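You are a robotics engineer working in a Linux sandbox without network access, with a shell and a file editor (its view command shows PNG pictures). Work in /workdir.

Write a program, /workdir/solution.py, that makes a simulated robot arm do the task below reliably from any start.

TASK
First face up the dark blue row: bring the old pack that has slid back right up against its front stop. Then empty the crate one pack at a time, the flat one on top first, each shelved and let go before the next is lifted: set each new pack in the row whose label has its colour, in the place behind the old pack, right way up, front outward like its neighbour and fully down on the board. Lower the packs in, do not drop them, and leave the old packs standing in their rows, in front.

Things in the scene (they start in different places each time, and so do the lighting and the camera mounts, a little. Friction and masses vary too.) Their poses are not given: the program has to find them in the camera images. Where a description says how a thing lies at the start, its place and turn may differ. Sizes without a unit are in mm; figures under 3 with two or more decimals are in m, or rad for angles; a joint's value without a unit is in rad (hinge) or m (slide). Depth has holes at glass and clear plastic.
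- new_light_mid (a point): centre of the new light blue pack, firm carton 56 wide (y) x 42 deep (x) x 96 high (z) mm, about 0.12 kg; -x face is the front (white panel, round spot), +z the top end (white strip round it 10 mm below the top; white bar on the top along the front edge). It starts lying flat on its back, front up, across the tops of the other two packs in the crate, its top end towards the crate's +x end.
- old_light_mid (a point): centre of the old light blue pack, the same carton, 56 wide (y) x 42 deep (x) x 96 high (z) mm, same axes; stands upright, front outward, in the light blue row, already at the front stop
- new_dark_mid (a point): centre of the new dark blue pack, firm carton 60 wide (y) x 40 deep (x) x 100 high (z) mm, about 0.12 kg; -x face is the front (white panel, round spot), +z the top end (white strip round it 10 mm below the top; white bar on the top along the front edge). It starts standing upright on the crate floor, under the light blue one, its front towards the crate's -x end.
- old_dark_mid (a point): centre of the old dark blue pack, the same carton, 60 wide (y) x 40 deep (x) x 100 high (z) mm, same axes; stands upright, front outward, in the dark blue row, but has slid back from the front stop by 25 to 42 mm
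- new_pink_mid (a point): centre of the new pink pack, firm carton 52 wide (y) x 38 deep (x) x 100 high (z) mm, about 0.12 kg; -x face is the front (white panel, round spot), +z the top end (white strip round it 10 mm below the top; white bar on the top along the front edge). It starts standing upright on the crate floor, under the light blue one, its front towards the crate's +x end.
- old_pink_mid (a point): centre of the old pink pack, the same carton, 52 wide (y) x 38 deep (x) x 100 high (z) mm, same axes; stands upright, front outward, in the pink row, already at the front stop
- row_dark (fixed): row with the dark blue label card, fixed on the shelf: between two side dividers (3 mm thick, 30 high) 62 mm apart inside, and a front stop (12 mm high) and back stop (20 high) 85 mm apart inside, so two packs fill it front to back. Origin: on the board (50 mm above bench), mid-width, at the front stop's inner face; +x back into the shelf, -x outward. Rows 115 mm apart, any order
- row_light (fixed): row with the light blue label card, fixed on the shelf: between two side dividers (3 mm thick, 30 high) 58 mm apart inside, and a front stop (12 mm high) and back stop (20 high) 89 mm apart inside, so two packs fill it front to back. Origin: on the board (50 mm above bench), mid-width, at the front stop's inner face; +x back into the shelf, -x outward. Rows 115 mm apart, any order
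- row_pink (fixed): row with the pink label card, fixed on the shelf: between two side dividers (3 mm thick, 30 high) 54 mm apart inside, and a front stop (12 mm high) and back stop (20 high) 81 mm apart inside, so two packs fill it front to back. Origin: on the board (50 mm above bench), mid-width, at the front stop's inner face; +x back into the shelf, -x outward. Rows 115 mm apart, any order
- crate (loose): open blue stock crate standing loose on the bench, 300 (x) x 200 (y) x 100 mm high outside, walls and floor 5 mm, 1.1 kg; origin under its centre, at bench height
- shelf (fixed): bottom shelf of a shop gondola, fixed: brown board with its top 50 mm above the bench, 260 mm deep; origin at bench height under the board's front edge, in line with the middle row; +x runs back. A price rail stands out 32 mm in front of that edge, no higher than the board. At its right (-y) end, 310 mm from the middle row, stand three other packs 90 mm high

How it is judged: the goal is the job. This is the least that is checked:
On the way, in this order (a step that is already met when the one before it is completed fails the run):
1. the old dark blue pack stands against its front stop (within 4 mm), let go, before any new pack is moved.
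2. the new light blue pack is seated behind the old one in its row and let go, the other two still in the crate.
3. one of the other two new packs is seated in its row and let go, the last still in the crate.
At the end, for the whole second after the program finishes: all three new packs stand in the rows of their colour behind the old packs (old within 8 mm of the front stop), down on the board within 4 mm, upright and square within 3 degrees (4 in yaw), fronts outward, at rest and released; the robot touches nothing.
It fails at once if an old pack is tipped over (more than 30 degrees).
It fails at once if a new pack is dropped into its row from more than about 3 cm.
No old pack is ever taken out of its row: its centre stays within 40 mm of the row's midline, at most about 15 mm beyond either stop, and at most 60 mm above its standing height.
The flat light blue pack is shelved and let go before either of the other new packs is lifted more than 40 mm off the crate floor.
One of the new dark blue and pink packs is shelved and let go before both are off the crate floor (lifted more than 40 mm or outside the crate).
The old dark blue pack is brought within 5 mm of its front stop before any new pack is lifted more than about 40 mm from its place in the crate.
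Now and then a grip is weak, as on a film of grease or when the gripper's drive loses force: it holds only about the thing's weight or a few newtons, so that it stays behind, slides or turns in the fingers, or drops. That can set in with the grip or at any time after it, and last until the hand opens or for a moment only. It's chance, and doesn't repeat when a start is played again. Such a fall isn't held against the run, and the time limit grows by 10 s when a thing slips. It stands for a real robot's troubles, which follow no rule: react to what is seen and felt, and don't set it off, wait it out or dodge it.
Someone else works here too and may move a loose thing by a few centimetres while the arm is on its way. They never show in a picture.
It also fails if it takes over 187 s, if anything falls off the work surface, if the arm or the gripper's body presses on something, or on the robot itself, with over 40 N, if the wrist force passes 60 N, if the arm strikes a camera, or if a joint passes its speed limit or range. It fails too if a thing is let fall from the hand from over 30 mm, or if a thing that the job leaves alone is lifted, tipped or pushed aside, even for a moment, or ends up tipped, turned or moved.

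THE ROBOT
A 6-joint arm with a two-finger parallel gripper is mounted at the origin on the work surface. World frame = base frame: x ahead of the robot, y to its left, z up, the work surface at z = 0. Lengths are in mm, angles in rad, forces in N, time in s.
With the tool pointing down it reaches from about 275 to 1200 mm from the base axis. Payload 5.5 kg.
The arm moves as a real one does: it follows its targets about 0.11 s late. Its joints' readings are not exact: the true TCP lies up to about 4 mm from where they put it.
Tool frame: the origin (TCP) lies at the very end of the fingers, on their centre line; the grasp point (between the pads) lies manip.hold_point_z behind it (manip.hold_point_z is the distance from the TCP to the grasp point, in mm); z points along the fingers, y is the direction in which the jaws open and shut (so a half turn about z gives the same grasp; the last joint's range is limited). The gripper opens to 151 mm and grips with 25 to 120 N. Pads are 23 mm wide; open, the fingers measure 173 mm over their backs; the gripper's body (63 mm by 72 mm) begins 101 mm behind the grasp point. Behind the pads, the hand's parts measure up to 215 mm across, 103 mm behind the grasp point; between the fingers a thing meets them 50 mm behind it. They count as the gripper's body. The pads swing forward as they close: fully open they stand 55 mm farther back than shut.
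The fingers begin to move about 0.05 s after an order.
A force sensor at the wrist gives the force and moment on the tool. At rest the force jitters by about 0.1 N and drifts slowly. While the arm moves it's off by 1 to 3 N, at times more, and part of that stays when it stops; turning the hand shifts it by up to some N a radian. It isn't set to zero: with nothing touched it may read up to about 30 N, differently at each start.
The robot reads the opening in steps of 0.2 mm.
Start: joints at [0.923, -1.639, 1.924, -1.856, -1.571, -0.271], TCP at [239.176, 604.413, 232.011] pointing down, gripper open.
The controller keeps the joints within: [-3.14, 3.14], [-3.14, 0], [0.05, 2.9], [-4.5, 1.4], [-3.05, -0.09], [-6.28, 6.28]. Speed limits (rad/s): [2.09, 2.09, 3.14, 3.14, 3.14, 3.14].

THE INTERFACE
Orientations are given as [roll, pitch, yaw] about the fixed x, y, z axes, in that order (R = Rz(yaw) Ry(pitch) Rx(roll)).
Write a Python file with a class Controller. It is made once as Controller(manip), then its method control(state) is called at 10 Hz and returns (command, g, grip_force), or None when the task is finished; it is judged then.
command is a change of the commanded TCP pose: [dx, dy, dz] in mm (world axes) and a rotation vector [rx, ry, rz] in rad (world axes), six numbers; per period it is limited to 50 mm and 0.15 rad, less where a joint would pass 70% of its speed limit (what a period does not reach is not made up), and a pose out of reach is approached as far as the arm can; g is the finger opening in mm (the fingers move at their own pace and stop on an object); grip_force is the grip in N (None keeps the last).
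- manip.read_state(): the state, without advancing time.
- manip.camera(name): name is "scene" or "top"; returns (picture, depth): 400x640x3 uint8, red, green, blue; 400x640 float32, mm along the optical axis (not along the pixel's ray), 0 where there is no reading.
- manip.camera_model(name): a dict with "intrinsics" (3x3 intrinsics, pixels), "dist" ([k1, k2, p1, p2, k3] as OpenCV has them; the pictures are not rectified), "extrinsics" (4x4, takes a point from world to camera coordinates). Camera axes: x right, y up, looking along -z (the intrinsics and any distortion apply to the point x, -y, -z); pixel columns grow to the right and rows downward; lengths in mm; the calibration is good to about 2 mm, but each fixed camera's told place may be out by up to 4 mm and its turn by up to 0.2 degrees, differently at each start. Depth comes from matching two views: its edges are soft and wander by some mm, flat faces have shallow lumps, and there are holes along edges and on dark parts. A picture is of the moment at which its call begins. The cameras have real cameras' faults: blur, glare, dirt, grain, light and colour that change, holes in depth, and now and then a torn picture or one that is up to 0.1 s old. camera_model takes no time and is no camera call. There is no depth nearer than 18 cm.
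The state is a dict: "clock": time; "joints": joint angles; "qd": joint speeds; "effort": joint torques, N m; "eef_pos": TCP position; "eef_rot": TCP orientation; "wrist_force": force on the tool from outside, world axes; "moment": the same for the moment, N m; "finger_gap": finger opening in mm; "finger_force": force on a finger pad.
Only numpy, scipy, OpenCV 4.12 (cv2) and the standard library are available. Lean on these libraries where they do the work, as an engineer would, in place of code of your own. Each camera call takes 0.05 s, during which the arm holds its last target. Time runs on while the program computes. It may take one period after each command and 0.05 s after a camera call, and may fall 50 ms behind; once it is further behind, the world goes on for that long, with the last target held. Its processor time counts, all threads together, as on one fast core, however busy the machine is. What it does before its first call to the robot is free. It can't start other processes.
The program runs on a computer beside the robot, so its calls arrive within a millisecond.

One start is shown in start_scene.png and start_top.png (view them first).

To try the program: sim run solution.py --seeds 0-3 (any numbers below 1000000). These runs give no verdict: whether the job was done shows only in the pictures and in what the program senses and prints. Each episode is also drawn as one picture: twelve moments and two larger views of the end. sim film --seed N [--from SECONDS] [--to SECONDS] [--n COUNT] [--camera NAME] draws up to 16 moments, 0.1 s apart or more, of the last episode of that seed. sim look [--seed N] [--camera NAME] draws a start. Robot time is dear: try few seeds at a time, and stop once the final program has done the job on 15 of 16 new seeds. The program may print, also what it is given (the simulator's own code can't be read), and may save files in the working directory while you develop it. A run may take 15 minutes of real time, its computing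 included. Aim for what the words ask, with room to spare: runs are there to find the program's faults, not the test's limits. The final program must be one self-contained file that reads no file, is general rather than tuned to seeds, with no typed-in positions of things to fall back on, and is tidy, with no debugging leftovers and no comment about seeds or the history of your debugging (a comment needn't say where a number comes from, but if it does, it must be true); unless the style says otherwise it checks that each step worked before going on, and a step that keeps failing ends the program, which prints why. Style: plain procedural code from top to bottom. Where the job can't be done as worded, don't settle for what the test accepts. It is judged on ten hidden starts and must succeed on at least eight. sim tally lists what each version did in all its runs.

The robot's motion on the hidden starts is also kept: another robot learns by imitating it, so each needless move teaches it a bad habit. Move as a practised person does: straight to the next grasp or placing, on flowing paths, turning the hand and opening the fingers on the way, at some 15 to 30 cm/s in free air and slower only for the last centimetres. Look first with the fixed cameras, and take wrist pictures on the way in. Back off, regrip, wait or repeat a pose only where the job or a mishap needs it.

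View /workdir/start_scene.png

View /workdir/start_top.png

```bash
cd /workdir; ls -la; sim --help; sim run --help; nproc; python3 -c "import cv2,scipy,numpy;print(cv2.__version__,scipy.__version__,numpy.__version__)"; python3 -c "import matplotlib"
```

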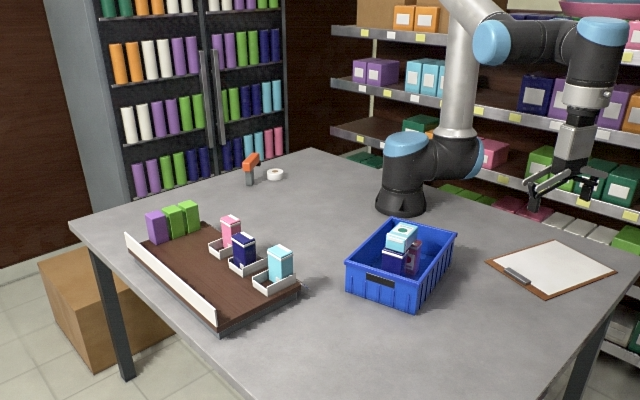

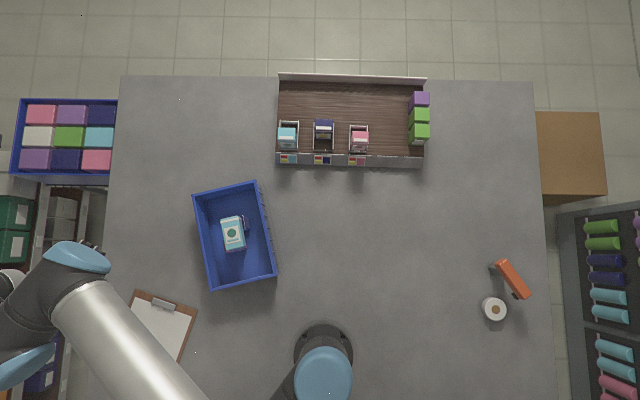

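```text
total 780
drwxr-xr-x  3 agent agent   4096 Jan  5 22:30 .
drwxr-xr-x 23 root  root    4096 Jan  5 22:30 ..
drwxr-xr-x  2 agent agent   4096 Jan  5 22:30 pics
-rw-r--r--  1 agent agent 393558 Jan  1  1970 start_scene.png
-rw-r--r--  1 agent agent 387512 Jan  1  1970 start_top.png
usage: sim [-h] {run,look,film,tally} ...

positional arguments:
  {run,look,film,tally}

options:
  -h, --help            show this help message and exit
usage: sim run [-h] [--seeds SEEDS] [--film] program

positional arguments:
  program

options:
  -h, --help     show this help message and exit
  --seeds SEEDS
  --film
4
4.12.0 1.16.1 2.3.5
Traceback (most recent call last):
  File "<string>", line 1, in <module>
    import matplotlib
ModuleNotFoundError: No module named 'matplotlib'
```

```bash
cd /workdir; mkdir -p data; cat > grab.py <<'E'
import numpy as np, pickle, os, time
class Controller:
    def __init__(s, m):
        s.m=m
    def control(s, st):
        m=s.m
        d={'st':st,'hp':m.hold_point_z}
        for c in ('scene','top'):
            d[c]=[m.camera(c) for i in range(6)]
            d[c+'_m']=m.camera_model(c)
        n=f'data/g_{time.time():.3f}.pkl'
        pickle.dump(d,open(n,'wb'))
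        print(n,st,m.hold_point_z,d['top_m'],d['scene_m'],[a for a in dir(m) if a[0]!='_'])
        return None
E
time sim run grab.py --seeds 0-5; ls data pics; sim look --help; sim film --help
```

```text
seed 0: ran (1.9 s)
  peaks (forces smoothed over 0.04 s; joint_speed as a share of its limit): {'wrist_N': 0.04, 'joint_speed': 0.0}
  printed:
    data/g_1799188251.141.pkl {'clock': 0.0, 'joints': array([ 0.92297668, -1.63871276,  1.92424462, -1.85629109, -1.57079895,
           -0.27106067]), 'qd': array([ 7.25612727e-04, -6.77132174e-04, -1.77914807e-03, -1.17888248e-03,
           -1.80517419e-03,  3.03574023e-05]), 'effort': array([ 2.59997262e-02, -4.03481205e+01, -4.72009178e+01, -4.56532921e+00,
            2.29043761e-03,  1.25389345e-02]), 'eef_pos': array([239.17256152, 604.38472072, 231.98799199]), 'eef_rot': array([-3.14158525e+00,  3.64461301e-05,  1.19403735e+00]), 'wrist_force': array([ 2.32165672,  4.32677779, -7.23871232]), 'moment': array([ 0.10418341, -0.13539855, -0.04687217]), 'finger_force': 0.0, 'finger_gap': 150.809} 18.0 {'intrinsics': array([[366.35,   0.  , 321.98],
           [  0.  , 366.46, 193.03],
           [  0.  ,   0.  ,   1.  ]]), 'dist': array([-0.0326 ,  0.03686, -0.00016, -0.00024, -0.01284]), 'extrinsics': array([[-5.87627865e-03, -9.99980948e-01,  1.89039799e-03,
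             1.67904657e+01],
           [ 9.83534766e-01, -5.43815180e-03,  1.80637180e-01,
            -5.27372276e+02],
           [-1.80623459e-01,  2.92074655e-03,  9.83547983e-01,
            -1.14483787e+03],
           [ 0.00000000e+00,  0.00000000e+00,  0.00000000e+00,
             1.00000000e+00]])} {'intrinsics': array([[471.7,   0. , 305.7],
           [  0. , 471.7, 223.4],
           [  0. ,   0. ,   1. ]]), 'dist': array([-0.0166,  0.    ,  0.    ,  0.    ,  0.    ]), 'extrinsics': array([[-7.46171355e-01,  6.65715029e-01,  7.19782958e-03,
             3.55520360e+02],
           [-3.18135898e-01, -3.66040432e-01,  8.74530704e-01,
             9.38038477e+01],
           [ 5.84822930e-01,  6.50259873e-01,  4.84916733e-01,
            -1.77403126e+03],
           [ 0.00000000e+00,  0.00000000e+00,  0.00000000e+00,
             1.00000000e+00]])} ['Unreachable', 'camera', 'camera_model', 'hold_point_z', 'read_state']
seed 1: ran (1.9 s)
  peaks (forces smoothed over 0.04 s; joint_speed as a share of its limit): {'wrist_N': 0.04, 'joint_speed': 0.0}
  printed:
    data/g_1799188251.129.pkl {'clock': 0.0, 'joints': array([ 0.92300498, -1.63868683,  1.92420516, -1.85631926, -1.57079096,
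           -0.27098582]), 'qd': array([-0.00062519,  0.00027509, -0.00149105, -0.00044721,  0.00195367,
            0.00173475]), 'effort': array([ 3.28501748e-02, -4.03895451e+01, -4.71852827e+01, -4.56063782e+00,
            3.71987992e-02,  2.93206601e-02]), 'eef_pos': array([239.17385282, 604.42109014, 232.00148638]), 'eef_rot': array([-3.14158871e+00, -5.86692069e-06,  1.19399080e+00]), 'wrist_force': array([ 0.6069084 , -4.22141498, -1.86920546]), 'moment': array([-0.03992996,  0.0202378 , -0.04917095]), 'finger_force': 0.0, 'finger_gap': 150.809} 18.0 {'intrinsics': array([[366.35,   0.  , 321.98],
           [  0.  , 366.46, 193.03],
           [  0.  ,   0.  ,   1.  ]]), 'dist': array([-0.0326 ,  0.03686, -0.00016, -0.00024, -0.01284]), 'extrinsics': array([[-1.99022867e-02, -9.99796666e-01, -3.24434601e-03,
             3.70240455e+01],
           [ 9.81836416e-01, -2.01569526e-02,  1.88655637e-01,
            -5.25695903e+02],
           [-1.88682673e-01,  5.69261516e-04,  9.82037945e-01,
            -1.16552121e+03],
           [ 0.00000000e+00,  0.00000000e+00,  0.00000000e+00,
             1.00000000e+00]])} {'intrinsics': array([[471.7,   0. , 305.7],
           [  0. , 471.7, 223.4],
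           [  0. ,   0. ,   1. ]]), 'dist': array([-0.0166,  0.    ,  0.    ,  0.    ,  0.    ]), 'extrinsics': array([[-7.34298687e-01,  6.78794765e-01,  6.56550357e-03,
             3.44334474e+02],
           [-3.17614321e-01, -3.52100836e-01,  8.80423844e-01,
             1.00244184e+02],
           [ 5.99938815e-01,  6.44408774e-01,  4.74142120e-01,
            -1.74994593e+03],
           [ 0.00000000e+00,  0.00000000e+00,  0.00000000e+00,
             1.00000000e+00]])} ['Unreachable', 'camera', 'camera_model', 'hold_point_z', 'read_state']
seed 2: ran (1.9 s)
  peaks (forces smoothed over 0.04 s; joint_speed as a share of its limit): {'wrist_N': 0.04, 'joint_speed': 0.0}
  printed:
    data/g_1799188250.804.pkl {'clock': 0.0, 'joints': array([ 0.92304306, -1.63868586,  1.92422336, -1.85629373, -1.57082175,
           -0.27096312]), 'qd': array([-0.00086878, -0.0009445 ,  0.00141918,  0.00033887,  0.00100718,
           -0.00140596]), 'effort': array([ 2.61132110e-02, -4.04173912e+01, -4.72021523e+01, -4.56595897e+00,
            5.15688240e-03, -2.28526574e-02]), 'eef_pos': array([239.14836243, 604.40653895, 231.98566212]), 'eef_rot': array([3.14157889e+00, 4.54373783e-05, 1.19400619e+00]), 'wrist_force': array([-0.17479521, -1.52922294, -6.23776752]), 'moment': array([ 0.05612921,  0.08449199, -0.02140388]), 'finger_force': 0.0, 'finger_gap': 150.809} 18.0 {'intrinsics': array([[366.35,   0.  , 321.98],
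           [  0.  , 366.46, 193.03],
           [  0.  ,   0.  ,   1.  ]]), 'dist': array([-0.0326 ,  0.03686, -0.00016, -0.00024, -0.01284]), 'extrinsics': array([[ 1.47049020e-02, -9.99493585e-01,  2.82194867e-02,
             5.27487421e+00],
           [ 9.82934234e-01,  1.96254444e-02,  1.82907446e-01,
            -5.30374233e+02],
           [-1.83368639e-01,  2.50482635e-02,  9.82725051e-01,
            -1.17031313e+03],
           [ 0.00000000e+00,  0.00000000e+00,  0.00000000e+00,
             1.00000000e+00]])} {'intrinsics': array([[471.7,   0. , 305.7],
           [  0. , 471.7, 223.4],
           [  0. ,   0. ,   1. ]]), 'dist': array([-0.0166,  0.    ,  0.    ,  0.    ,  0.    ]), 'extrinsics': array([[-7.40523566e-01,  6.71612318e-01, -2.37010970e-02,
             3.77781256e+02],
           [-3.35384353e-01, -3.38774753e-01,  8.79061433e-01,
             1.06335946e+02],
           [ 5.82359153e-01,  6.58914684e-01,  4.76118951e-01,
            -1.78093795e+03],
           [ 0.00000000e+00,  0.00000000e+00,  0.00000000e+00,
             1.00000000e+00]])} ['Unreachable', 'camera', 'camera_model', 'hold_point_z', 'read_state']
seed 3: ran (1.9 s)
  peaks (forces smoothed over 0.04 s; joint_speed as a share of its limit): {'wrist_N': 0.04, 'joint_speed': 0.0}
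  printed:
    data/g_1799188250.724.pkl {'clock': 0.0, 'joints': array([ 0.92301562, -1.63869095,  1.9241951 , -1.85629695, -1.57075288,
           -0.27100073]), 'qd': array([-0.00119047,  0.00090673,  0.00039077,  0.00072771, -0.00056231,
           -0.00094724]), 'effort': array([-3.26732996e-04, -4.04641754e+01, -4.72092692e+01, -4.53051788e+00,
            2.00639581e-02, -4.62738268e-03]), 'eef_pos': array([239.15317476, 604.43004061, 232.00811254]), 'eef_rot': array([-3.14154984e+00, -8.23291511e-06,  1.19401635e+00]), 'wrist_force': array([2.07162369, 0.0596094 , 0.32616377]), 'moment': array([-0.00178449, -0.02718166, -0.0103933 ]), 'finger_force': 0.0, 'finger_gap': 150.809} 18.0 {'intrinsics': array([[366.35,   0.  , 321.98],
           [  0.  , 366.46, 193.03],
           [  0.  ,   0.  ,   1.  ]]), 'dist': array([-0.0326 ,  0.03686, -0.00016, -0.00024, -0.01284]), 'extrinsics': array([[ 2.30836916e-02, -9.99703301e-01, -7.77514588e-03,
             3.03851979e+01],
           [ 9.87761335e-01,  2.16065689e-02,  1.54469093e-01,
            -5.09422471e+02],
           [-1.54255268e-01, -1.12457054e-02,  9.87967027e-01,
            -1.18360483e+03],
           [ 0.00000000e+00,  0.00000000e+00,  0.00000000e+00,
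             1.00000000e+00]])} {'intrinsics': array([[471.7,   0. , 305.7],
           [  0. , 471.7, 223.4],
           [  0. ,   0. ,   1. ]]), 'dist': array([-0.0166,  0.    ,  0.    ,  0.    ,  0.    ]), 'extrinsics': array([[-7.40964864e-01,  6.71509604e-01, -6.77661842e-03,
             3.75178151e+02],
           [-3.26498406e-01, -3.51413808e-01,  8.77443518e-01,
             1.00590205e+02],
           [ 5.86830352e-01,  6.52367372e-01,  4.79632099e-01,
            -1.77274666e+03],
           [ 0.00000000e+00,  0.00000000e+00,  0.00000000e+00,
             1.00000000e+00]])} ['Unreachable', 'camera', 'camera_model', 'hold_point_z', 'read_state']
seed 4: ran (1.9 s)
  peaks (forces smoothed over 0.04 s; joint_speed as a share of its limit): {'wrist_N': 0.04, 'joint_speed': 0.0}
  printed:
    data/g_1799188256.152.pkl {'clock': 0.0, 'joints': array([ 0.92301164, -1.63868564,  1.92421537, -1.85627426, -1.57078506,
           -0.27100266]), 'qd': array([-0.00046467,  0.0003933 , -0.00037861, -0.00123783, -0.001078  ,
            0.00049501]), 'effort': array([ 2.06039956e-02, -4.04419018e+01, -4.72094107e+01, -4.55343150e+00,
           -2.30946279e-02, -1.73840335e-02]), 'eef_pos': array([239.1536686 , 604.4052484 , 231.98852255]), 'eef_rot': array([-3.14156793e+00,  4.68950582e-05,  1.19401431e+00]), 'wrist_force': array([-5.23285297, -0.49946841, -1.54733458]), 'moment': array([ 0.00281076,  0.16215586, -0.0520287 ]), 'finger_force': 0.0, 'finger_gap': 150.809} 18.0 {'intrinsics': array([[366.35,   0.  , 321.98],
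           [  0.  , 366.46, 193.03],
           [  0.  ,   0.  ,   1.  ]]), 'dist': array([-0.0326 ,  0.03686, -0.00016, -0.00024, -0.01284]), 'extrinsics': array([[ 1.31179868e-02, -9.99827825e-01, -1.31239918e-02,
             2.67451000e+01],
           [ 9.81679952e-01,  1.03825573e-02,  1.90254237e-01,
            -5.29777148e+02],
           [-1.90085219e-01, -1.53793122e-02,  9.81647129e-01,
            -1.16844564e+03],
           [ 0.00000000e+00,  0.00000000e+00,  0.00000000e+00,
             1.00000000e+00]])} {'intrinsics': array([[471.7,   0. , 305.7],
           [  0. , 471.7, 223.4],
           [  0. ,   0. ,   1. ]]), 'dist': array([-0.0166,  0.    ,  0.    ,  0.    ,  0.    ]), 'extrinsics': array([[-7.31529288e-01,  6.81767125e-01, -7.64781996e-03,
             3.34304342e+02],
           [-3.24204222e-01, -3.37956426e-01,  8.83559322e-01,
             8.99604020e+01],
           [ 5.99797069e-01,  6.48828977e-01,  4.68256804e-01,
            -1.79261297e+03],
           [ 0.00000000e+00,  0.00000000e+00,  0.00000000e+00,
             1.00000000e+00]])} ['Unreachable', 'camera', 'camera_model', 'hold_point_z', 'read_state']
seed 5: ran (1.9 s)
  peaks (forces smoothed over 0.04 s; joint_speed as a share of its limit): {'wrist_N': 0.04, 'joint_speed': 0.0}
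  printed:
    data/g_1799188256.499.pkl {'clock': 0.0, 'joints': array([ 0.92301775, -1.63871564,  1.92420801, -1.8563401 , -1.57077968,
           -0.27103822]), 'qd': array([ 2.79602928e-04,  1.99228418e-03, -7.75315995e-04, -2.10935509e-03,
            4.25604173e-04, -3.55282046e-07]), 'effort': array([ 2.37287213e-02, -4.04998001e+01, -4.72410519e+01, -4.53887130e+00,
           -3.15732749e-02,  1.46100395e-02]), 'eef_pos': array([239.16571222, 604.43106276, 232.02012867]), 'eef_rot': array([-3.14159038e+00, -5.39795216e-05,  1.19405597e+00]), 'wrist_force': array([ 0.93376351, -5.06865482, -1.0114503 ]), 'moment': array([-0.30894373, -0.09991555,  0.20885684]), 'finger_force': 0.0, 'finger_gap': 150.809} 18.0 {'intrinsics': array([[366.35,   0.  , 321.98],
           [  0.  , 366.46, 193.03],
           [  0.  ,   0.  ,   1.  ]]), 'dist': array([-0.0326 ,  0.03686, -0.00016, -0.00024, -0.01284]), 'extrinsics': array([[-1.47006577e-02, -9.99755477e-01,  1.65189894e-02,
             2.36617090e+01],
           [ 9.84267427e-01, -1.15597990e-02,  1.76306560e-01,
            -5.18394644e+02],
           [-1.76072493e-01,  1.88509256e-02,  9.84196688e-01,
            -1.16259727e+03],
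           [ 0.00000000e+00,  0.00000000e+00,  0.00000000e+00,
             1.00000000e+00]])} {'intrinsics': array([[471.7,   0. , 305.7],
           [  0. , 471.7, 223.4],
           [  0. ,   0. ,   1. ]]), 'dist': array([-0.0166,  0.    ,  0.    ,  0.    ,  0.    ]), 'extrinsics': array([[-7.57133661e-01,  6.52908354e-01,  2.14312938e-02,
             3.84421077e+02],
           [-2.94676803e-01, -3.70628292e-01,  8.80795237e-01,
             7.03489101e+01],
           [ 5.83021613e-01,  6.60564417e-01,  4.73012103e-01,
            -1.76014843e+03],
           [ 0.00000000e+00,  0.00000000e+00,  0.00000000e+00,
             1.00000000e+00]])} ['Unreachable', 'camera', 'camera_model', 'hold_point_z', 'read_state']
6 run
data:
g_1799188250.724.pkl
g_1799188250.804.pkl
g_1799188251.129.pkl
g_1799188251.141.pkl
g_1799188256.152.pkl
g_1799188256.499.pkl

pics:
usage: sim look [-h] [--seed SEED] [--camera CAMERA]

options:
  -h, --help       show this help message and exit
  --seed SEED
  --camera CAMERA
usage: sim film [-h] [--seed SEED] [--from START] [--to STOP] [--n N]
                [--camera CAMERA]

options:
  -h, --help       show this help message and exit
  --seed SEED
  --from START
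  --to STOP
  --n N
  --camera CAMERA

real	0m13.087s
user	0m0.029s
sys	0m0.000s
```

```bash
cd /workdir/data; mv g_*251.141.pkl s0.pkl; mv g_*251.129.pkl s1.pkl; mv g_*250.804.pkl s2.pkl; mv g_*250.724.pkl s3.pkl; mv g_*256.152.pkl s4.pkl; mv g_*256.499.pkl s5.pkl; cd ..
cat > v.py <<'E'
import numpy as np, pickle, cv2
def load(i): return pickle.load(open(f'data/s{i}.pkl','rb'))
def cloud(dep,m):
    u,v=np.meshgrid(np.arange(640.),np.arange(400.))
    n=cv2.undistortPoints(np.stack([u,v],-1).reshape(-1,1,2),m['intrinsics'],m['dist']).reshape(400,640,2)
    pc=np.stack([n[...,0]*dep,-n[...,1]*dep,-dep],-1)
    T=np.linalg.inv(m['extrinsics'])
    return pc@T[:3,:3].T+T[:3,3]
def proj(P,m):
    P=np.asarray(P,float).reshape(-1,3);E=m['extrinsics']
    c=(P@E[:3,:3].T+E[:3,3])*[1,-1,-1]
    return cv2.projectPoints(c,np.zeros(3),np.zeros(3),m['intrinsics'],m['dist'])[0].reshape(-1,2)
E
cat > a.py <<'E'
from v import *
T=[];S=[]
for i in range(6):
    d=load(i)
    T.append(cv2.resize(d['top'][0][0][50:320,160:460],None,fx=2,fy=2,interpolation=cv2.INTER_CUBIC))
    S.append(cv2.resize(d['scene'][0][0][170:350,110:490],None,fx=2.4,fy=2.4,interpolation=cv2.INTER_CUBIC))
cv2.imwrite('t.png',np.vstack([np.hstack(T[:3]),np.hstack(T[3:])])[...,::-1])
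cv2.imwrite('s.png',np.hstack([np.vstack(S[:3]),np.vstack(S[3:])])[...,::-1])
E
python3 a.py
```

View /workdir/t.png

View /workdir/s.png

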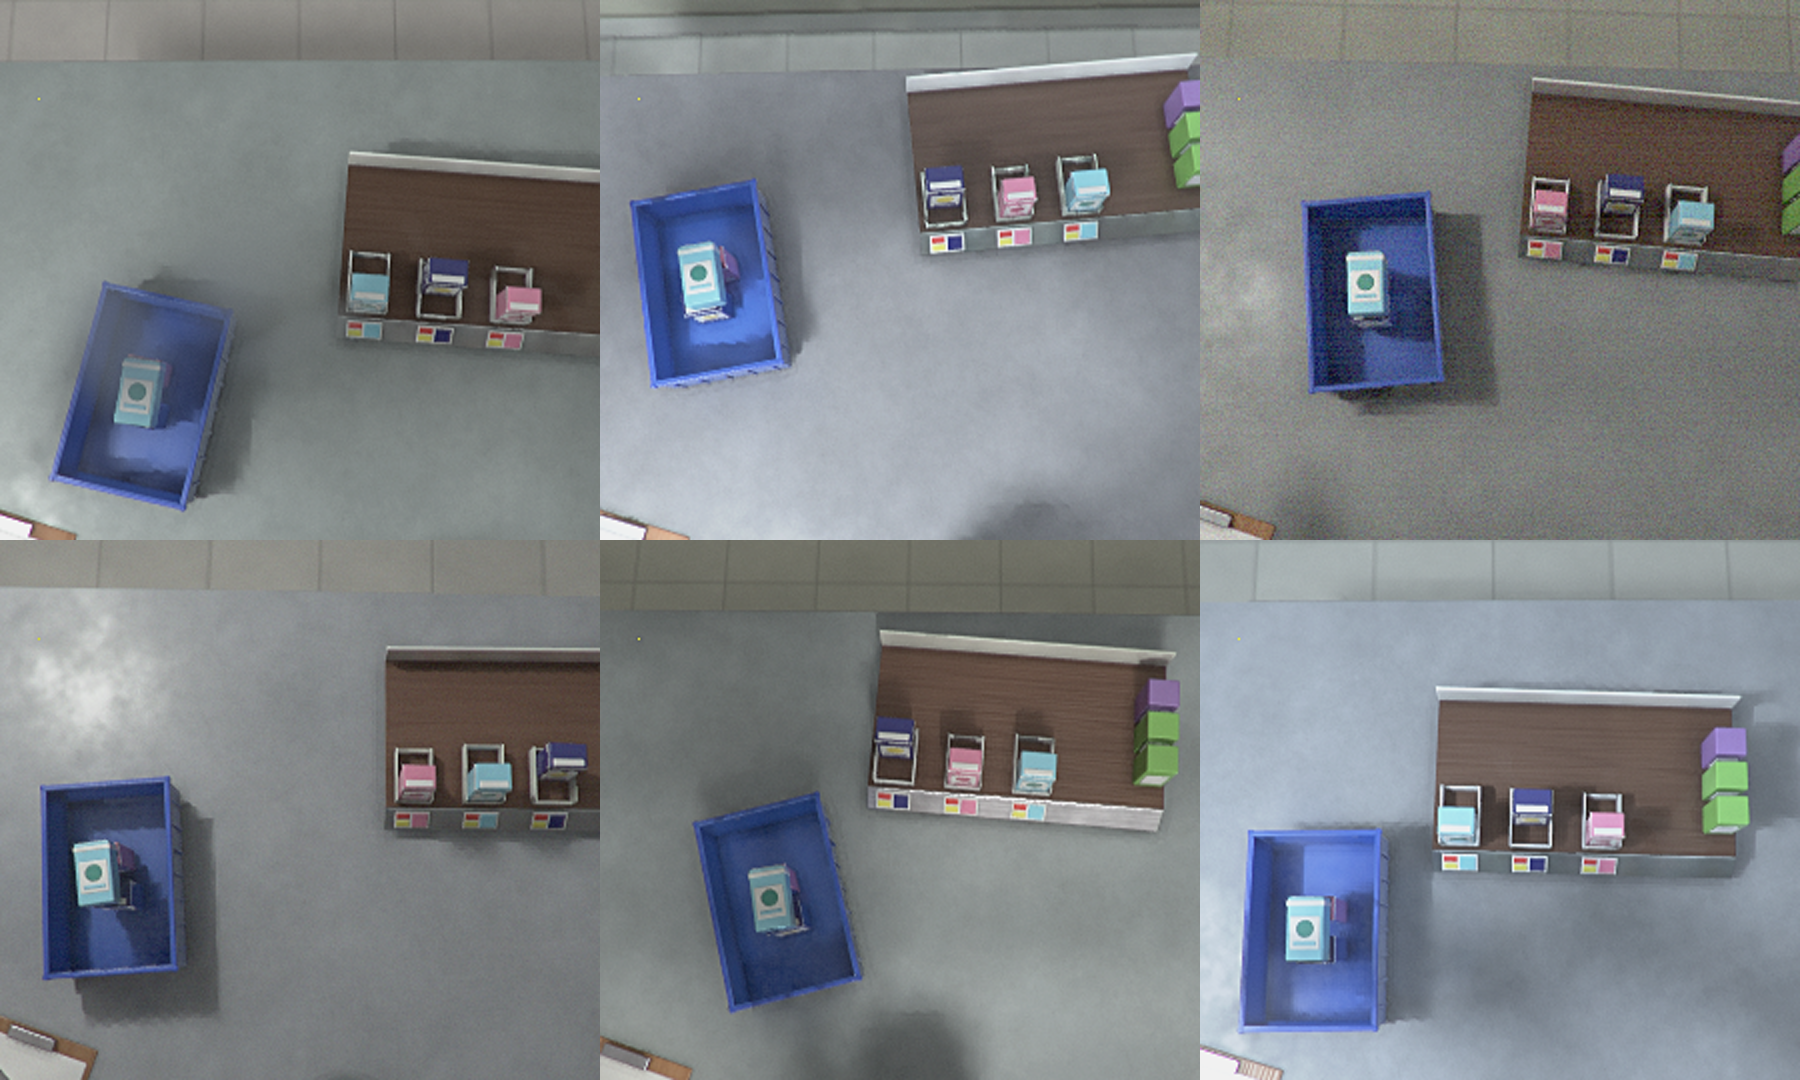

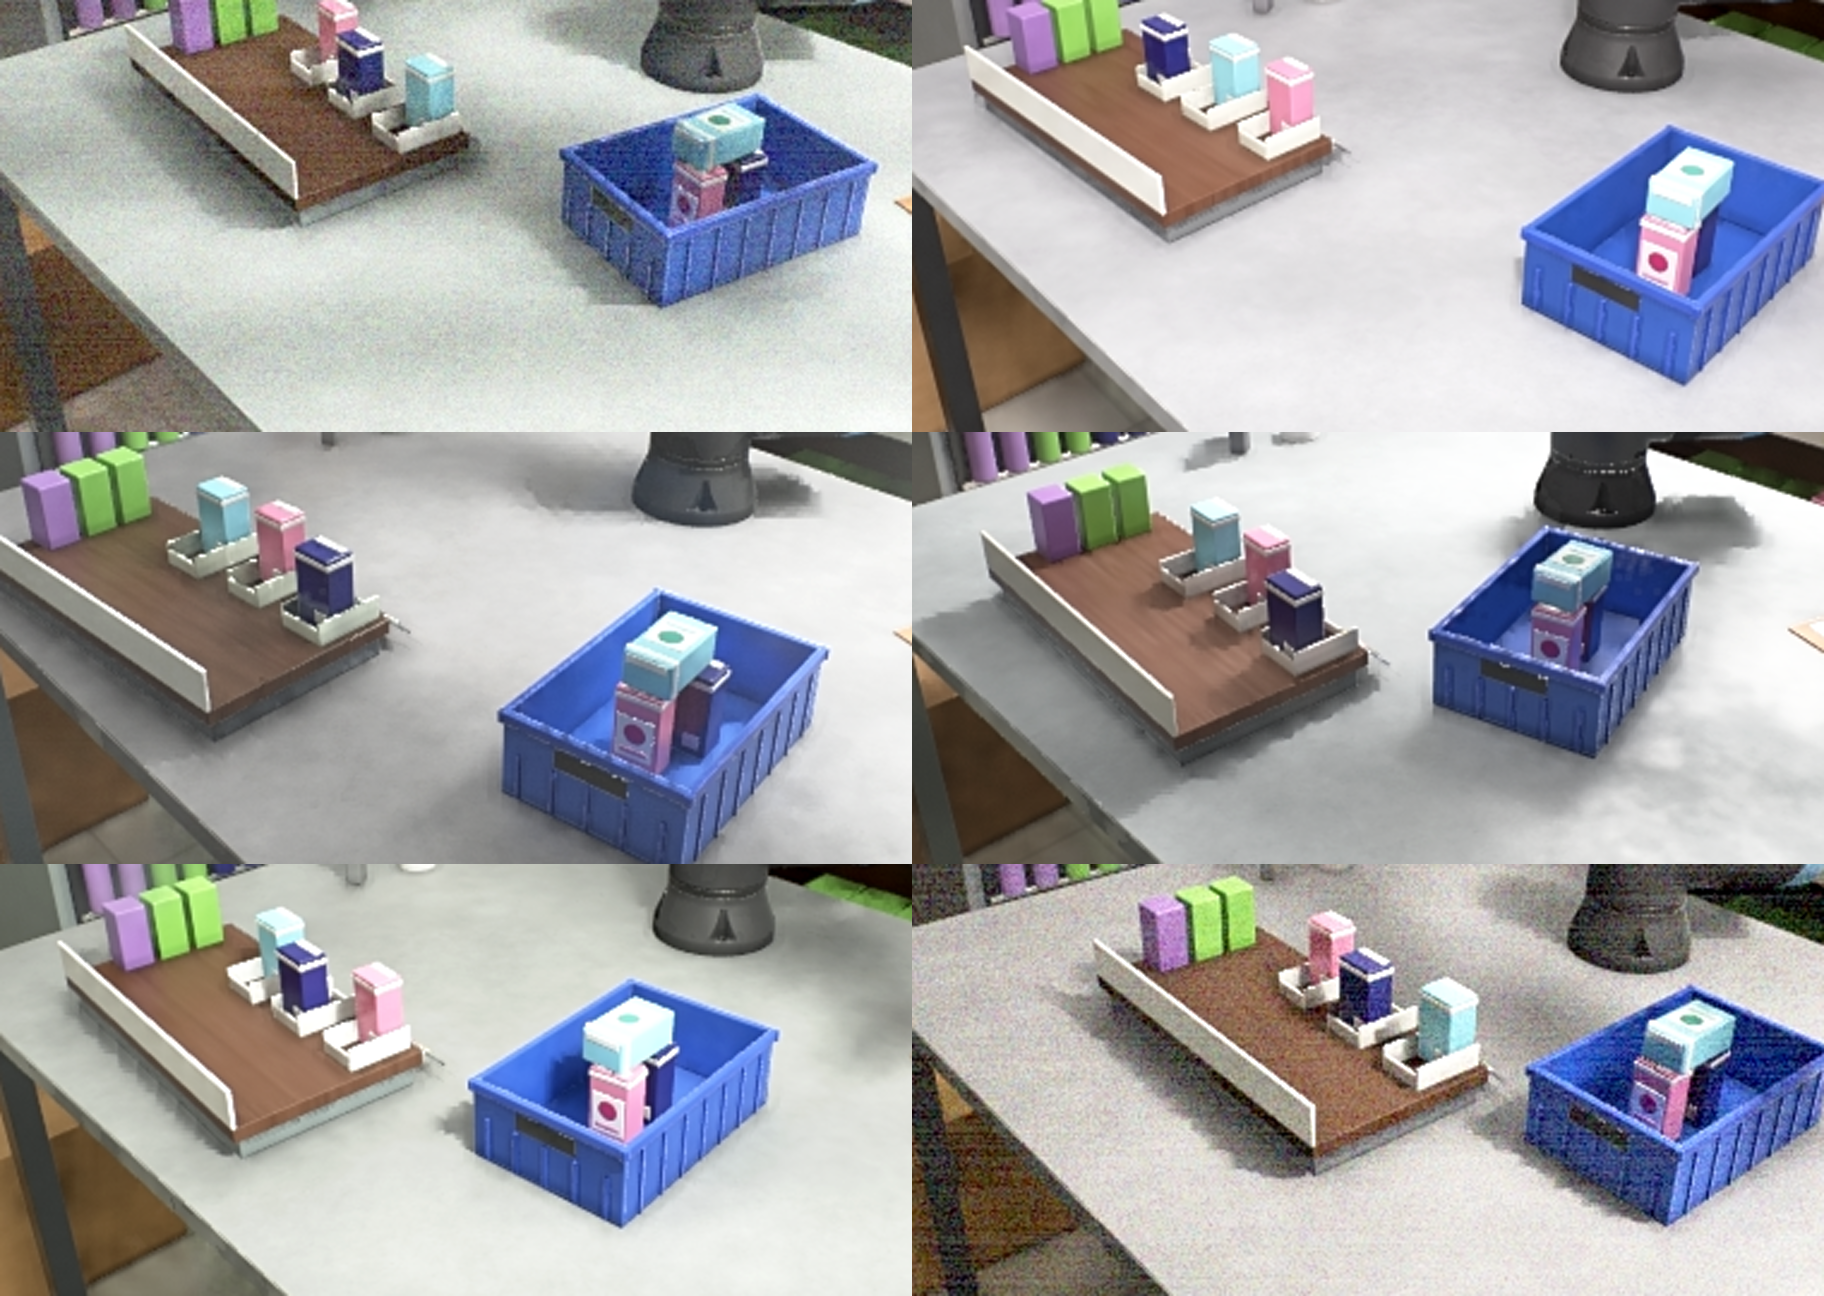

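```bash
cd /workdir; cat > a.py <<'E'
from v import *
R=[]
for i in (0,3):
    d=load(i);r=[]
    for c,(a,b) in (('top',(np.s_[90:310],np.s_[170:470])),('scene',(np.s_[150:370],np.s_[190:490]))):
        P=cloud(d[c][0][1],d[c+'_m'])
        z=P[...,2]
        im=cv2.applyColorMap(np.clip((z+20)*255/200,0,255).astype(np.uint8),cv2.COLORMAP_TURBO);im[d[c][0][1]==0]=0
        r.append(cv2.resize(im[a,b],None,fx=3,fy=3,interpolation=cv2.INTER_NEAREST))
    R.append(np.hstack(r))
cv2.imwrite('t.png',np.vstack(R))
for i in range(6):
    d=load(i)
    for c in('top','scene'):
        D=np.array([x[1] for x in d[c]]);ok=(D>0).all(0)
        P=cloud(D.mean(0),d[c+'_m'])
        m=ok&(abs(P[...,2])<12)&(P[...,0]>150)&(P[...,0]<850)&(abs(P[...,1])<500)
        A=np.c_[P[m][:,:2]-[500,0],np.ones(m.sum())];co=np.linalg.lstsq(A,P[m][:,2],rcond=None)[0]
        print(i,c,co.round(4),'res',(P[m][:,2]-A@co).std().round(2),'temporal',np.median(D.std(0)[m]).round(2))
E
python3 a.py
```

View /workdir/t.png

```text
0 top [-1.2000e-03  2.9000e-03 -1.8746e+00] res 2.63 temporal 2.65
0 scene [-0.0033  0.0018  1.0813] res 2.3 temporal 2.98
1 top [-7.0000e-04  5.2000e-03  2.2307e+00] res 2.16 temporal 2.69
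1 scene [ 0.0021  0.0018 -1.3038] res 2.52 temporal 3.07
2 top [2.9000e-03 6.0000e-04 6.4908e+00] res 1.98 temporal 2.67
2 scene [ 1.5000e-03  1.2000e-03 -7.9207e+00] res 3.43 temporal 2.99
3 top [-8.0000e-04  4.0000e-04 -1.0493e+00] res 2.5 temporal 2.73
3 scene [-4.0000e-04  3.0000e-04 -1.0887e+00] res 2.67 temporal 3.12
4 top [-1.8000e-03  4.0000e-04 -4.1658e+00] res 2.9 temporal 2.73
4 scene [-1.0000e-03  1.3000e-03  2.4192e+00] res 2.31 temporal 3.01
5 top [-1.200e-03  2.400e-03  2.191e+00] res 2.39 temporal 2.7
5 scene [-3.3000e-03 -2.2000e-03  2.2987e+00] res 2.36 temporal 2.88
```

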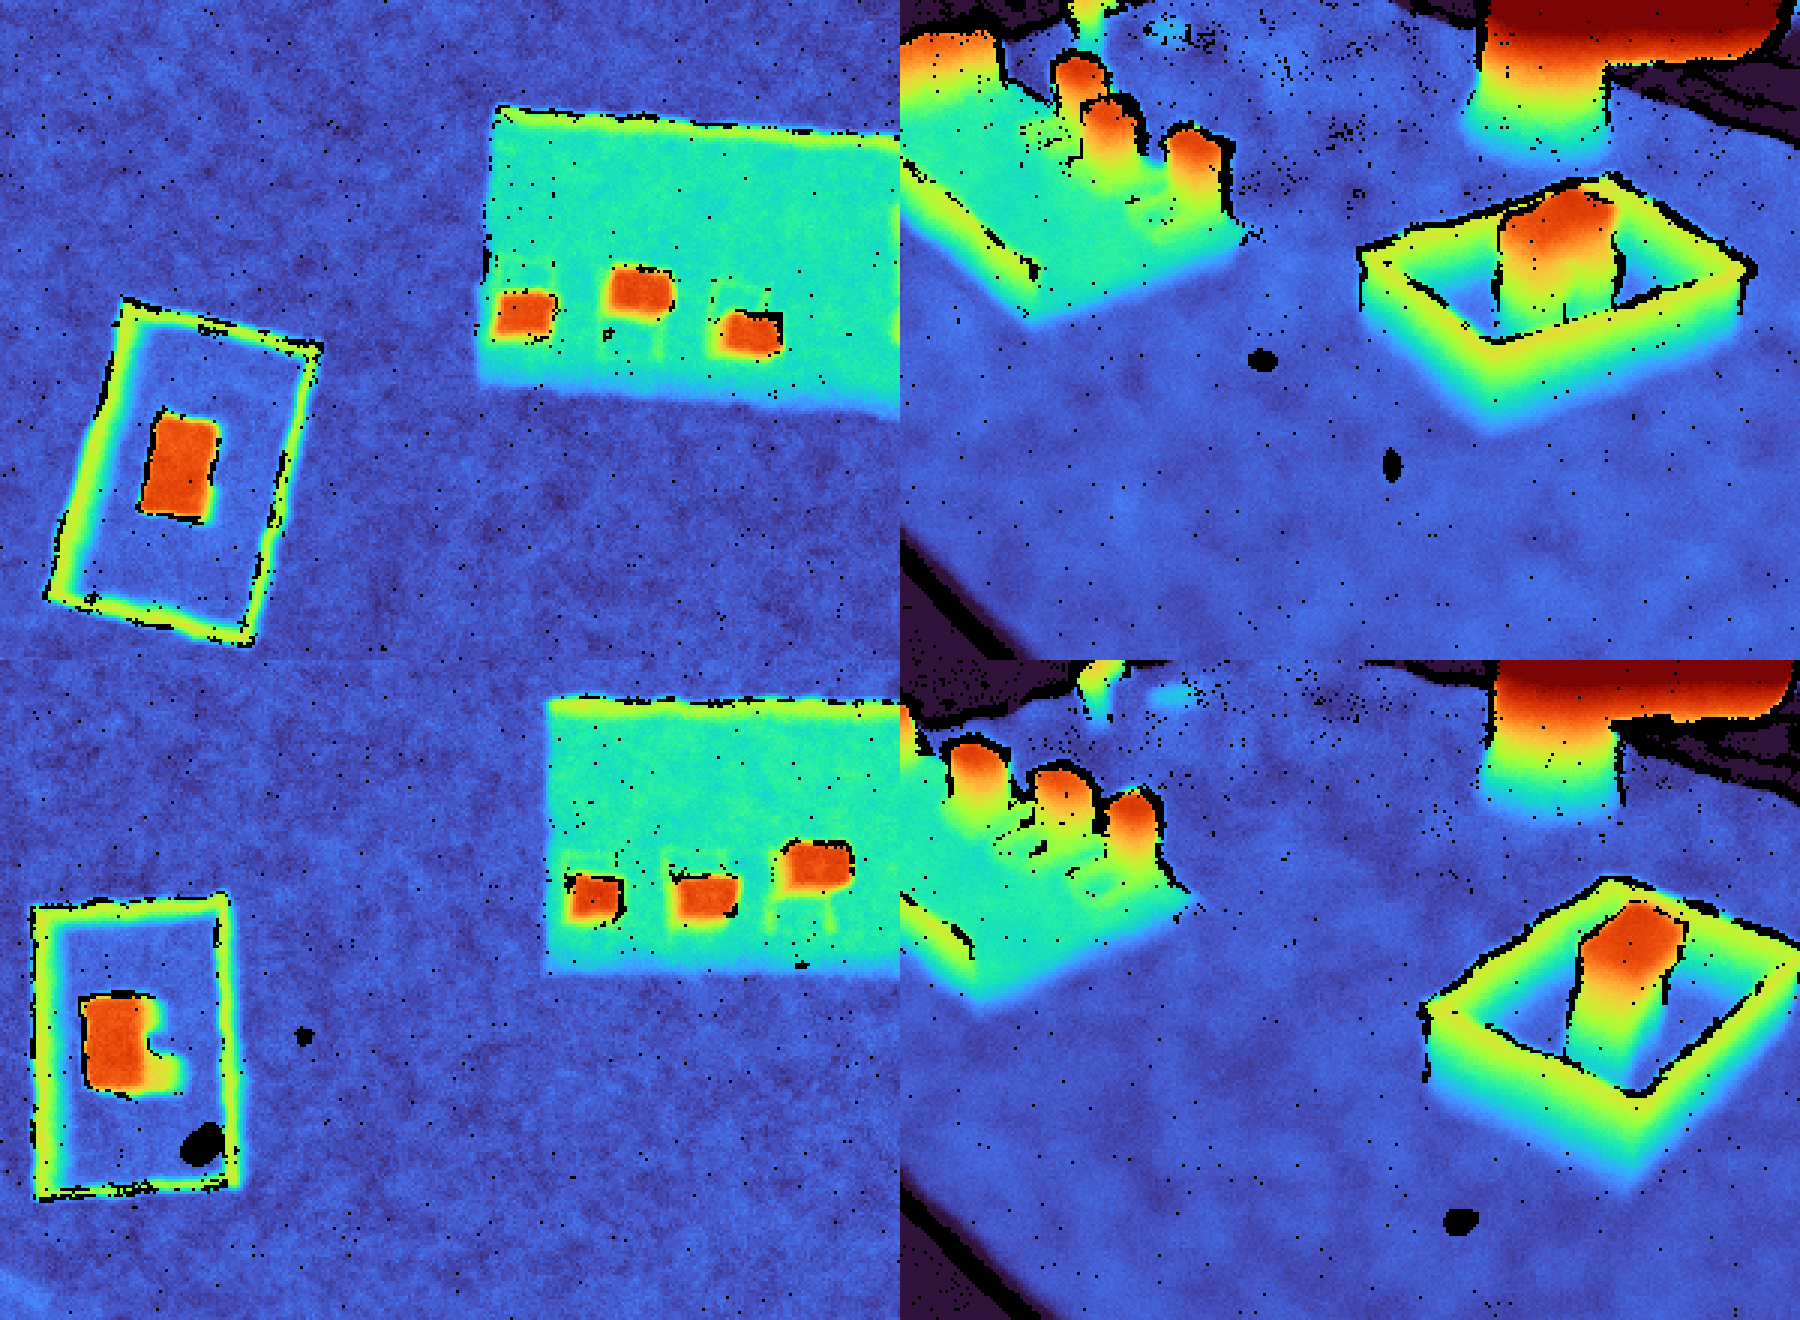

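```bash
cd /workdir; cat > a.py <<'E'
from v import *
from scipy import ndimage as ni
R=[]
for i in range(6):
    d=load(i);m=d['top_m']
    im=np.mean([x[0] for x in d['top']],0).astype(np.uint8); dep=np.median([x[1] for x in d['top']],0)
    P=cloud(dep,m)
    mk=(P[...,2]>128)&(P[...,2]<170)&(P[...,0]>200)&(abs(P[...,1])<500)
    l,n=ni.label(mk);cs=[]
    print(i,np.linalg.inv(m['extrinsics'])[:3,3].round(),np.linalg.inv(d['scene_m']['extrinsics'])[:3,3].round())
    for k in range(1,n+1):
        q=P[l==k]
        if len(q)>80:
            r=cv2.minAreaRect(q[:,:2].astype('f'));print('  ',len(q),q.mean(0).round(1),np.round(r[1]),round(r[2]),np.median(im[l==k],0))
            if len(q)<400: cs.append(q.mean(0))
    c=sorted(cs,key=lambda a:a[1])[-2]
    if i in(1,3,4,5):
        X,Y=np.meshgrid(c[0]+np.arange(270,-90,-.6),c[1]+np.arange(200,-360,-.6),indexing='ij')
        uv=proj(np.stack([X,Y,X*0+50],-1),m).reshape(*X.shape,2).astype('f')
        R.append(cv2.remap(im,uv,None,cv2.INTER_CUBIC))
cv2.imwrite('t.png',np.vstack([np.hstack(R[:2]),np.hstack(R[2:])])[...,::-1])
def fk(q,d1=180.7,a2=-612.7,a3=-571.55,d4=174.15,d5=119.85,d6=116.55):
    T=np.diag([-1.,-1,1,1])
    for t,d,a,al in zip(q,[d1,0,0,d4,d5,d6],[0,a2,a3,0,0,0],[np.pi/2,0,0,np.pi/2,-np.pi/2,0]):
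        c,s,ca,sa=np.cos(t),np.sin(t),np.cos(al),np.sin(al)
        T=T@np.array([[c,-s*ca,s*sa,a*c],[s,c*ca,-c*sa,a*s],[0,sa,ca,d],[0,0,0,1]])
    return T
print(fk([0.923, -1.6387, 1.9242, -1.8563, -1.5708, -0.271]).round(3))
E
python3 a.py
```

View /workdir/t.png

```text
0 [ 312.   17. 1221.] [1333.  951.  776.]
   159 [ 611.4 -481.8  135.4] [41. 37.] 0 [121. 101. 141.]
   185 [ 557.1 -478.8  135.3] [39. 45.] 87 [113. 155.  89.]
   248 [ 529.5 -169.9  143.9] [59. 42.] 84 [61. 63. 98.]
   212 [507.1 -53.9 140.1] [55. 37.] 89 [107. 146. 155.]
   204 [ 501.9 -476.1  135.5] [45. 41.] 84 [110. 150.  87.]
   187 [ 484.9 -280.   142. ] [52. 32.] 85 [174. 121. 139.]
   596 [355.9 286.2 143. ] [59. 92.] 79 [118.  137.5 143. ]
1 [ 297.   27. 1244.] [1335.  929.  739.]
   574 [ 764.4 -422.2  136.9] [152.  50.] 6 [141. 196. 120.]
   210 [675.   -9.  144.6] [42. 53.] 2 [ 85.5  82.  129. ]
   240 [ 668.2 -236.6  142.4] [47. 59.] 6 [151. 211. 225.]
   178 [ 657.6 -122.   145.1] [44. 47.] 2 [209. 149. 180.]
   557 [531.  368.3 146.5] [97. 63.] 10 [159. 210. 219.]
2 [ 307.   45. 1247.] [1353.  956.  763.]
   705 [ 701.9 -446.1  142.1] [ 55. 161.] 86 [112. 140.  86.]
   219 [ 670.8 -135.5  149.4] [41. 58.] 1 [ 66.  66. 104.]
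   192 [642.7 -21.1 149.3] [47. 43.] 87 [192.  128.5 148. ]
   238 [ 629.5 -247.7  146.8] [58. 47.] 85 [128. 174. 182.]
   568 [510.6 257.  150.6] [98. 56.] 3 [153.  200.5 207. ]
3 [ 320.   28. 1248.] [1351.  940.  765.]
   261 [ 610.6 -331.8  143.2] [46. 64.] 6 [ 66.  63. 103.]
   180 [571.5 -99.  144.2] [48. 40.] 89 [183.  123.5 143.5]
   221 [ 574.4 -216.   142.3] [57. 40.] 89 [124. 169. 180.]
   532 [412.3 386.5 142.6] [90. 59.] 6 [139. 185. 195.]
4 [ 298.   14. 1248.] [1349.  966.  762.]
   174 [ 731.5 -347.4  135. ] [50. 43.] 79 [132. 108. 152.]
   187 [ 679.4 -344.1  134.8] [48. 47.] 89 [122. 166.  94.]
   208 [665.5  80.7 141.6] [56. 43.] 89 [ 60.  60. 101.]
   169 [ 624.1 -339.   133.3] [43. 44.] 80 [121. 163.  95.]
   170 [616.  -29.7 141.7] [47. 38.] 90 [190.5 130.  149. ]
   194 [ 608.9 -144.7  137.9] [53. 41.] 80 [138. 187. 197.]
   526 [399.4 264.2 140.4] [95. 58.] 10 [104. 137. 142.]
5 [ 306.   40. 1235.] [1338.  938.  762.]
   206 [ 632.2 -303.5  138.1] [40. 52.] 0 [155. 135. 205.]
   210 [ 581.3 -301.8  138.1] [52. 43.] 87 [143. 205. 128.]
   238 [536.    8.9 146.8] [58. 42.] 89 [ 85.   92.  158.5]
   221 [ 524.3 -299.6  138.3] [48. 50.] 88 [145. 207. 129.]
   233 [508.4 121.9 143. ] [56. 44.] 87 [173. 230. 238.]
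   189 [ 501.9 -105.8  146. ] [50. 38.] 89 [222. 165. 207.]
   629 [352.4 341.3 146.1] [59. 95.] 90 [160. 211. 225.]
[[ 9.30000e-01 -3.68000e-01  0.00000e+00  2.39296e+02]
 [-3.68000e-01 -9.30000e-01  0.00000e+00  6.04821e+02]
 [ 0.00000e+00 -0.00000e+00 -1.00000e+00  5.14469e+02]
 [ 0.00000e+00  0.00000e+00  0.00000e+00  1.00000e+00]]
```

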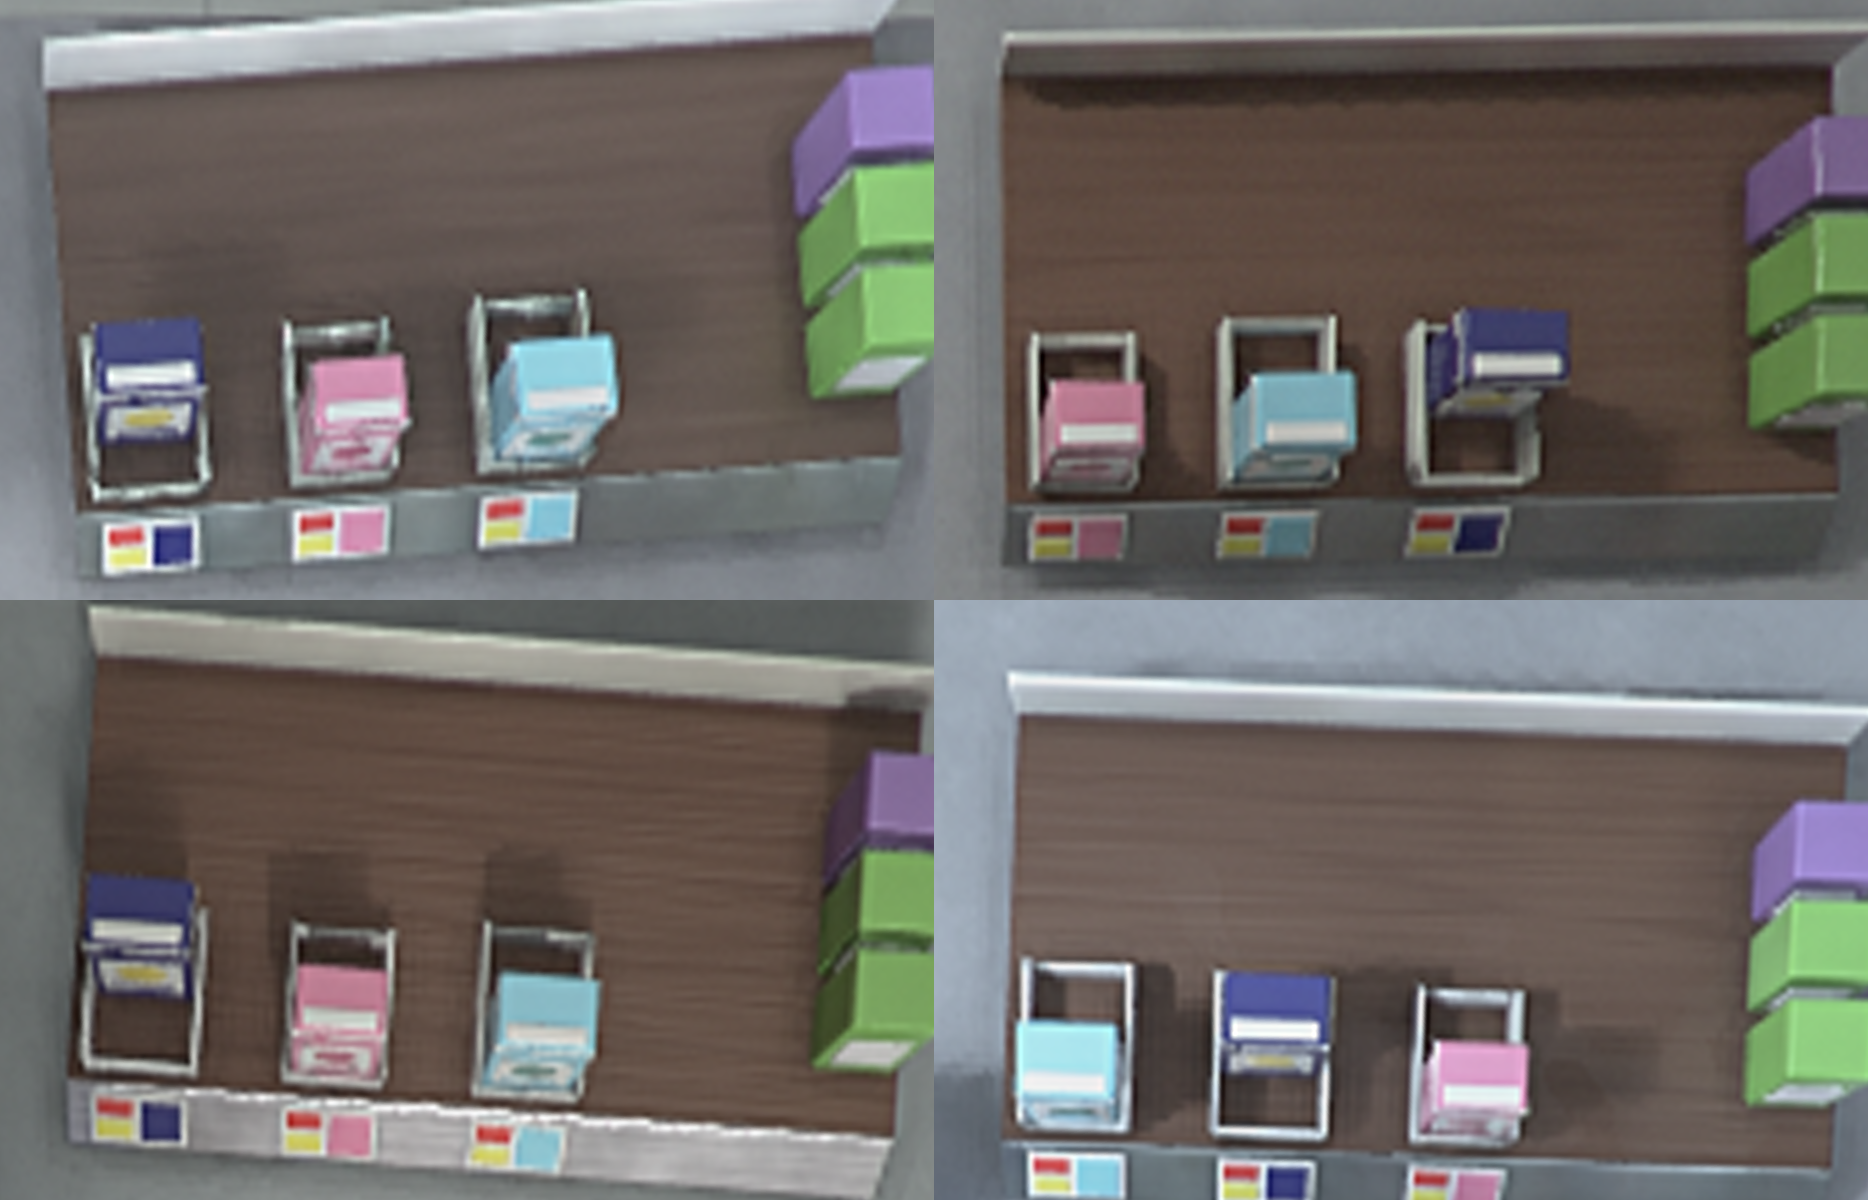

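```bash
cd /workdir; cat > exp1.py <<'E'
import numpy as np, pickle
from scipy.spatial.transform import Rotation as Ro
def down(yaw,tilt=0): return Ro.from_euler('z',yaw)*Ro.from_euler('y',tilt)*Ro.from_euler('x',np.pi)
class Controller:
    def __init__(s,m):
        s.m=m;st=m.read_state();s.p=st['eef_pos'].copy();s.R=Ro.from_euler('xyz',st['eef_rot']);s.g=151;s.log=[];s.ims=[];s.gen=s.run();s.tag=''
    def go(s,p,R=None,v=250):
        R=s.R if R is None else R;p=np.array(p,float)
        d=p-s.p;w=(R*s.R.inv()).as_rotvec()
        n=int(max(np.linalg.norm(d)/v,np.linalg.norm(w)/.8,.3)*15)+1
        u=np.diff((1-np.cos(np.linspace(0,np.pi,n+1)))/2)
        for k in u: yield np.r_[d*k,w*k]
    def wait(s,n):
        for i in range(n): yield np.zeros(6)
    def snap(s,t):
        s.ims.append((t,s.m.read_state(),s.m.camera('top'),s.m.camera('scene')))
    def run(s):
        s.g=0
        yield from s.go([420,100,15],down(0))
        for g,z in((0,5),(56,3),(90,-5)):
            s.g=g;s.tag=f'open{g}';yield from s.wait(10)
            yield from s.go([420,100,z]);yield from s.wait(3)
            f0=s.st['wrist_force'][2];s.tag=f'touch{g}'
            while s.st['wrist_force'][2]-f0<12: yield np.r_[0,0,-.4,0,0,0]
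            yield from s.wait(4);s.tag=''
            yield from s.go([420,100,15])
        yield from s.go([420,100,200])
        yield from s.go([610.6,-331.8,200],down(.02))
        yield from s.go([610.6,-331.8,105]);yield from s.wait(3)
        s.snap('dark')
        s.tag='close';f0=s.st['wrist_force'].copy()
        for g in list(range(80,50,-2))+[50]*10:
            s.g=g;f=s.st['wrist_force']-f0
            yield np.r_[0,np.clip(f[1]*.05,-1,1),0,0,0,0]
        s.tag='lift'
        yield from s.go(s.p+[0,0,3]);yield from s.wait(2)
        for sg in(1,-1):
            s.tag=f'side{sg}'
            while (s.st['wrist_force']-f0)[1]*sg>-8: yield np.r_[0,.3*sg,0,0,0,0]
            if sg>0:y1=s.p[1]
        yield from s.go([s.p[0],(y1+s.p[1])/2,s.p[2]])
        s.tag='pull'
        for i in range(55):
            if (s.st['wrist_force']-f0)[0]>7:break
            yield np.r_[-1,-.02,0,0,0,0]
        yield from s.wait(3);s.snap('front');s.tag=''
        s.g=90;yield from s.wait(6)
        yield from s.go(s.p+[0,0,120])
        R=down(.07,1.05);a=R.apply([0,0,1]);G=np.array([412.3+28,386.5+2,124])+a*22
        yield from s.go(G-a*80+[0,0,40],R);s.snap('pre')
        yield from s.go(G);yield from s.wait(2);s.snap('at')
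        s.tag='grip';s.g=30;yield from s.wait(10);s.tag='lift2'
        yield from s.go(G+[0,0,80]);yield from s.wait(3);s.snap('lifted');s.tag='carry'
        R=down(.02,1.05-np.pi/2)
        yield from s.go([630,-216,240],R);yield from s.wait(3);s.snap('above');s.tag=''
        yield from s.go([950,560,480],down(.6,1.05-np.pi/2))
        for y in (.6,2.2,3.8):
            yield from s.go([900,560,480],down(y,0));yield from s.wait(3);s.snap('show')
        pickle.dump((s.log,s.ims),open('data/e1.pkl','wb'))
    def control(s,st):
        s.st=st;s.log.append((s.tag,s.p.copy(),s.g,st))
        c=next(s.gen,None)
        if c is None: return None
        s.p=s.p+c[:3];s.R=Ro.from_rotvec(c[3:])*s.R
        if len(s.log)%50==0: pickle.dump((s.log,s.ims),open('data/e1.pkl','wb'))
        return c,s.g,40
E
sim run exp1.py --seeds 3; cat > a.py <<'E'
import pickle,numpy as np
np.set_printoptions(suppress=True,linewidth=200,precision=2)
log,ims=pickle.load(open('data/e1.pkl','rb'))
for t,p,g,s in log:
    if t: print(t,round(s['clock'],2),p,s['eef_pos']-p,g,round(s['finger_gap'],1),round(s['finger_force'],1),s['wrist_force'].round(1),s['moment'])
E
python3 a.py > o.txt; wc o.txt; head -c 28000 o.txt; ls pics
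```

```text
seed 3: stopped at 2.61 s: the force at the wrist passed 60 N (2.61 s)
  peaks (forces smoothed over 0.04 s; joint_speed as a share of its limit): {'wrist_N': 66.39, 'joint_speed': 0.27}
seed 3 drawn, picture: /workdir/pics/film_7_3.png
1 run
0 0 0 o.txt
film_7_3.png
Traceback (most recent call last):
  File "/workdir/a.py", line 3, in <module>
    log,ims=pickle.load(open('data/e1.pkl','rb'))
                        ~~~~^^^^^^^^^^^^^^^^^^^^
FileNotFoundError: [Errno 2] No such file or directory: 'data/e1.pkl'
```

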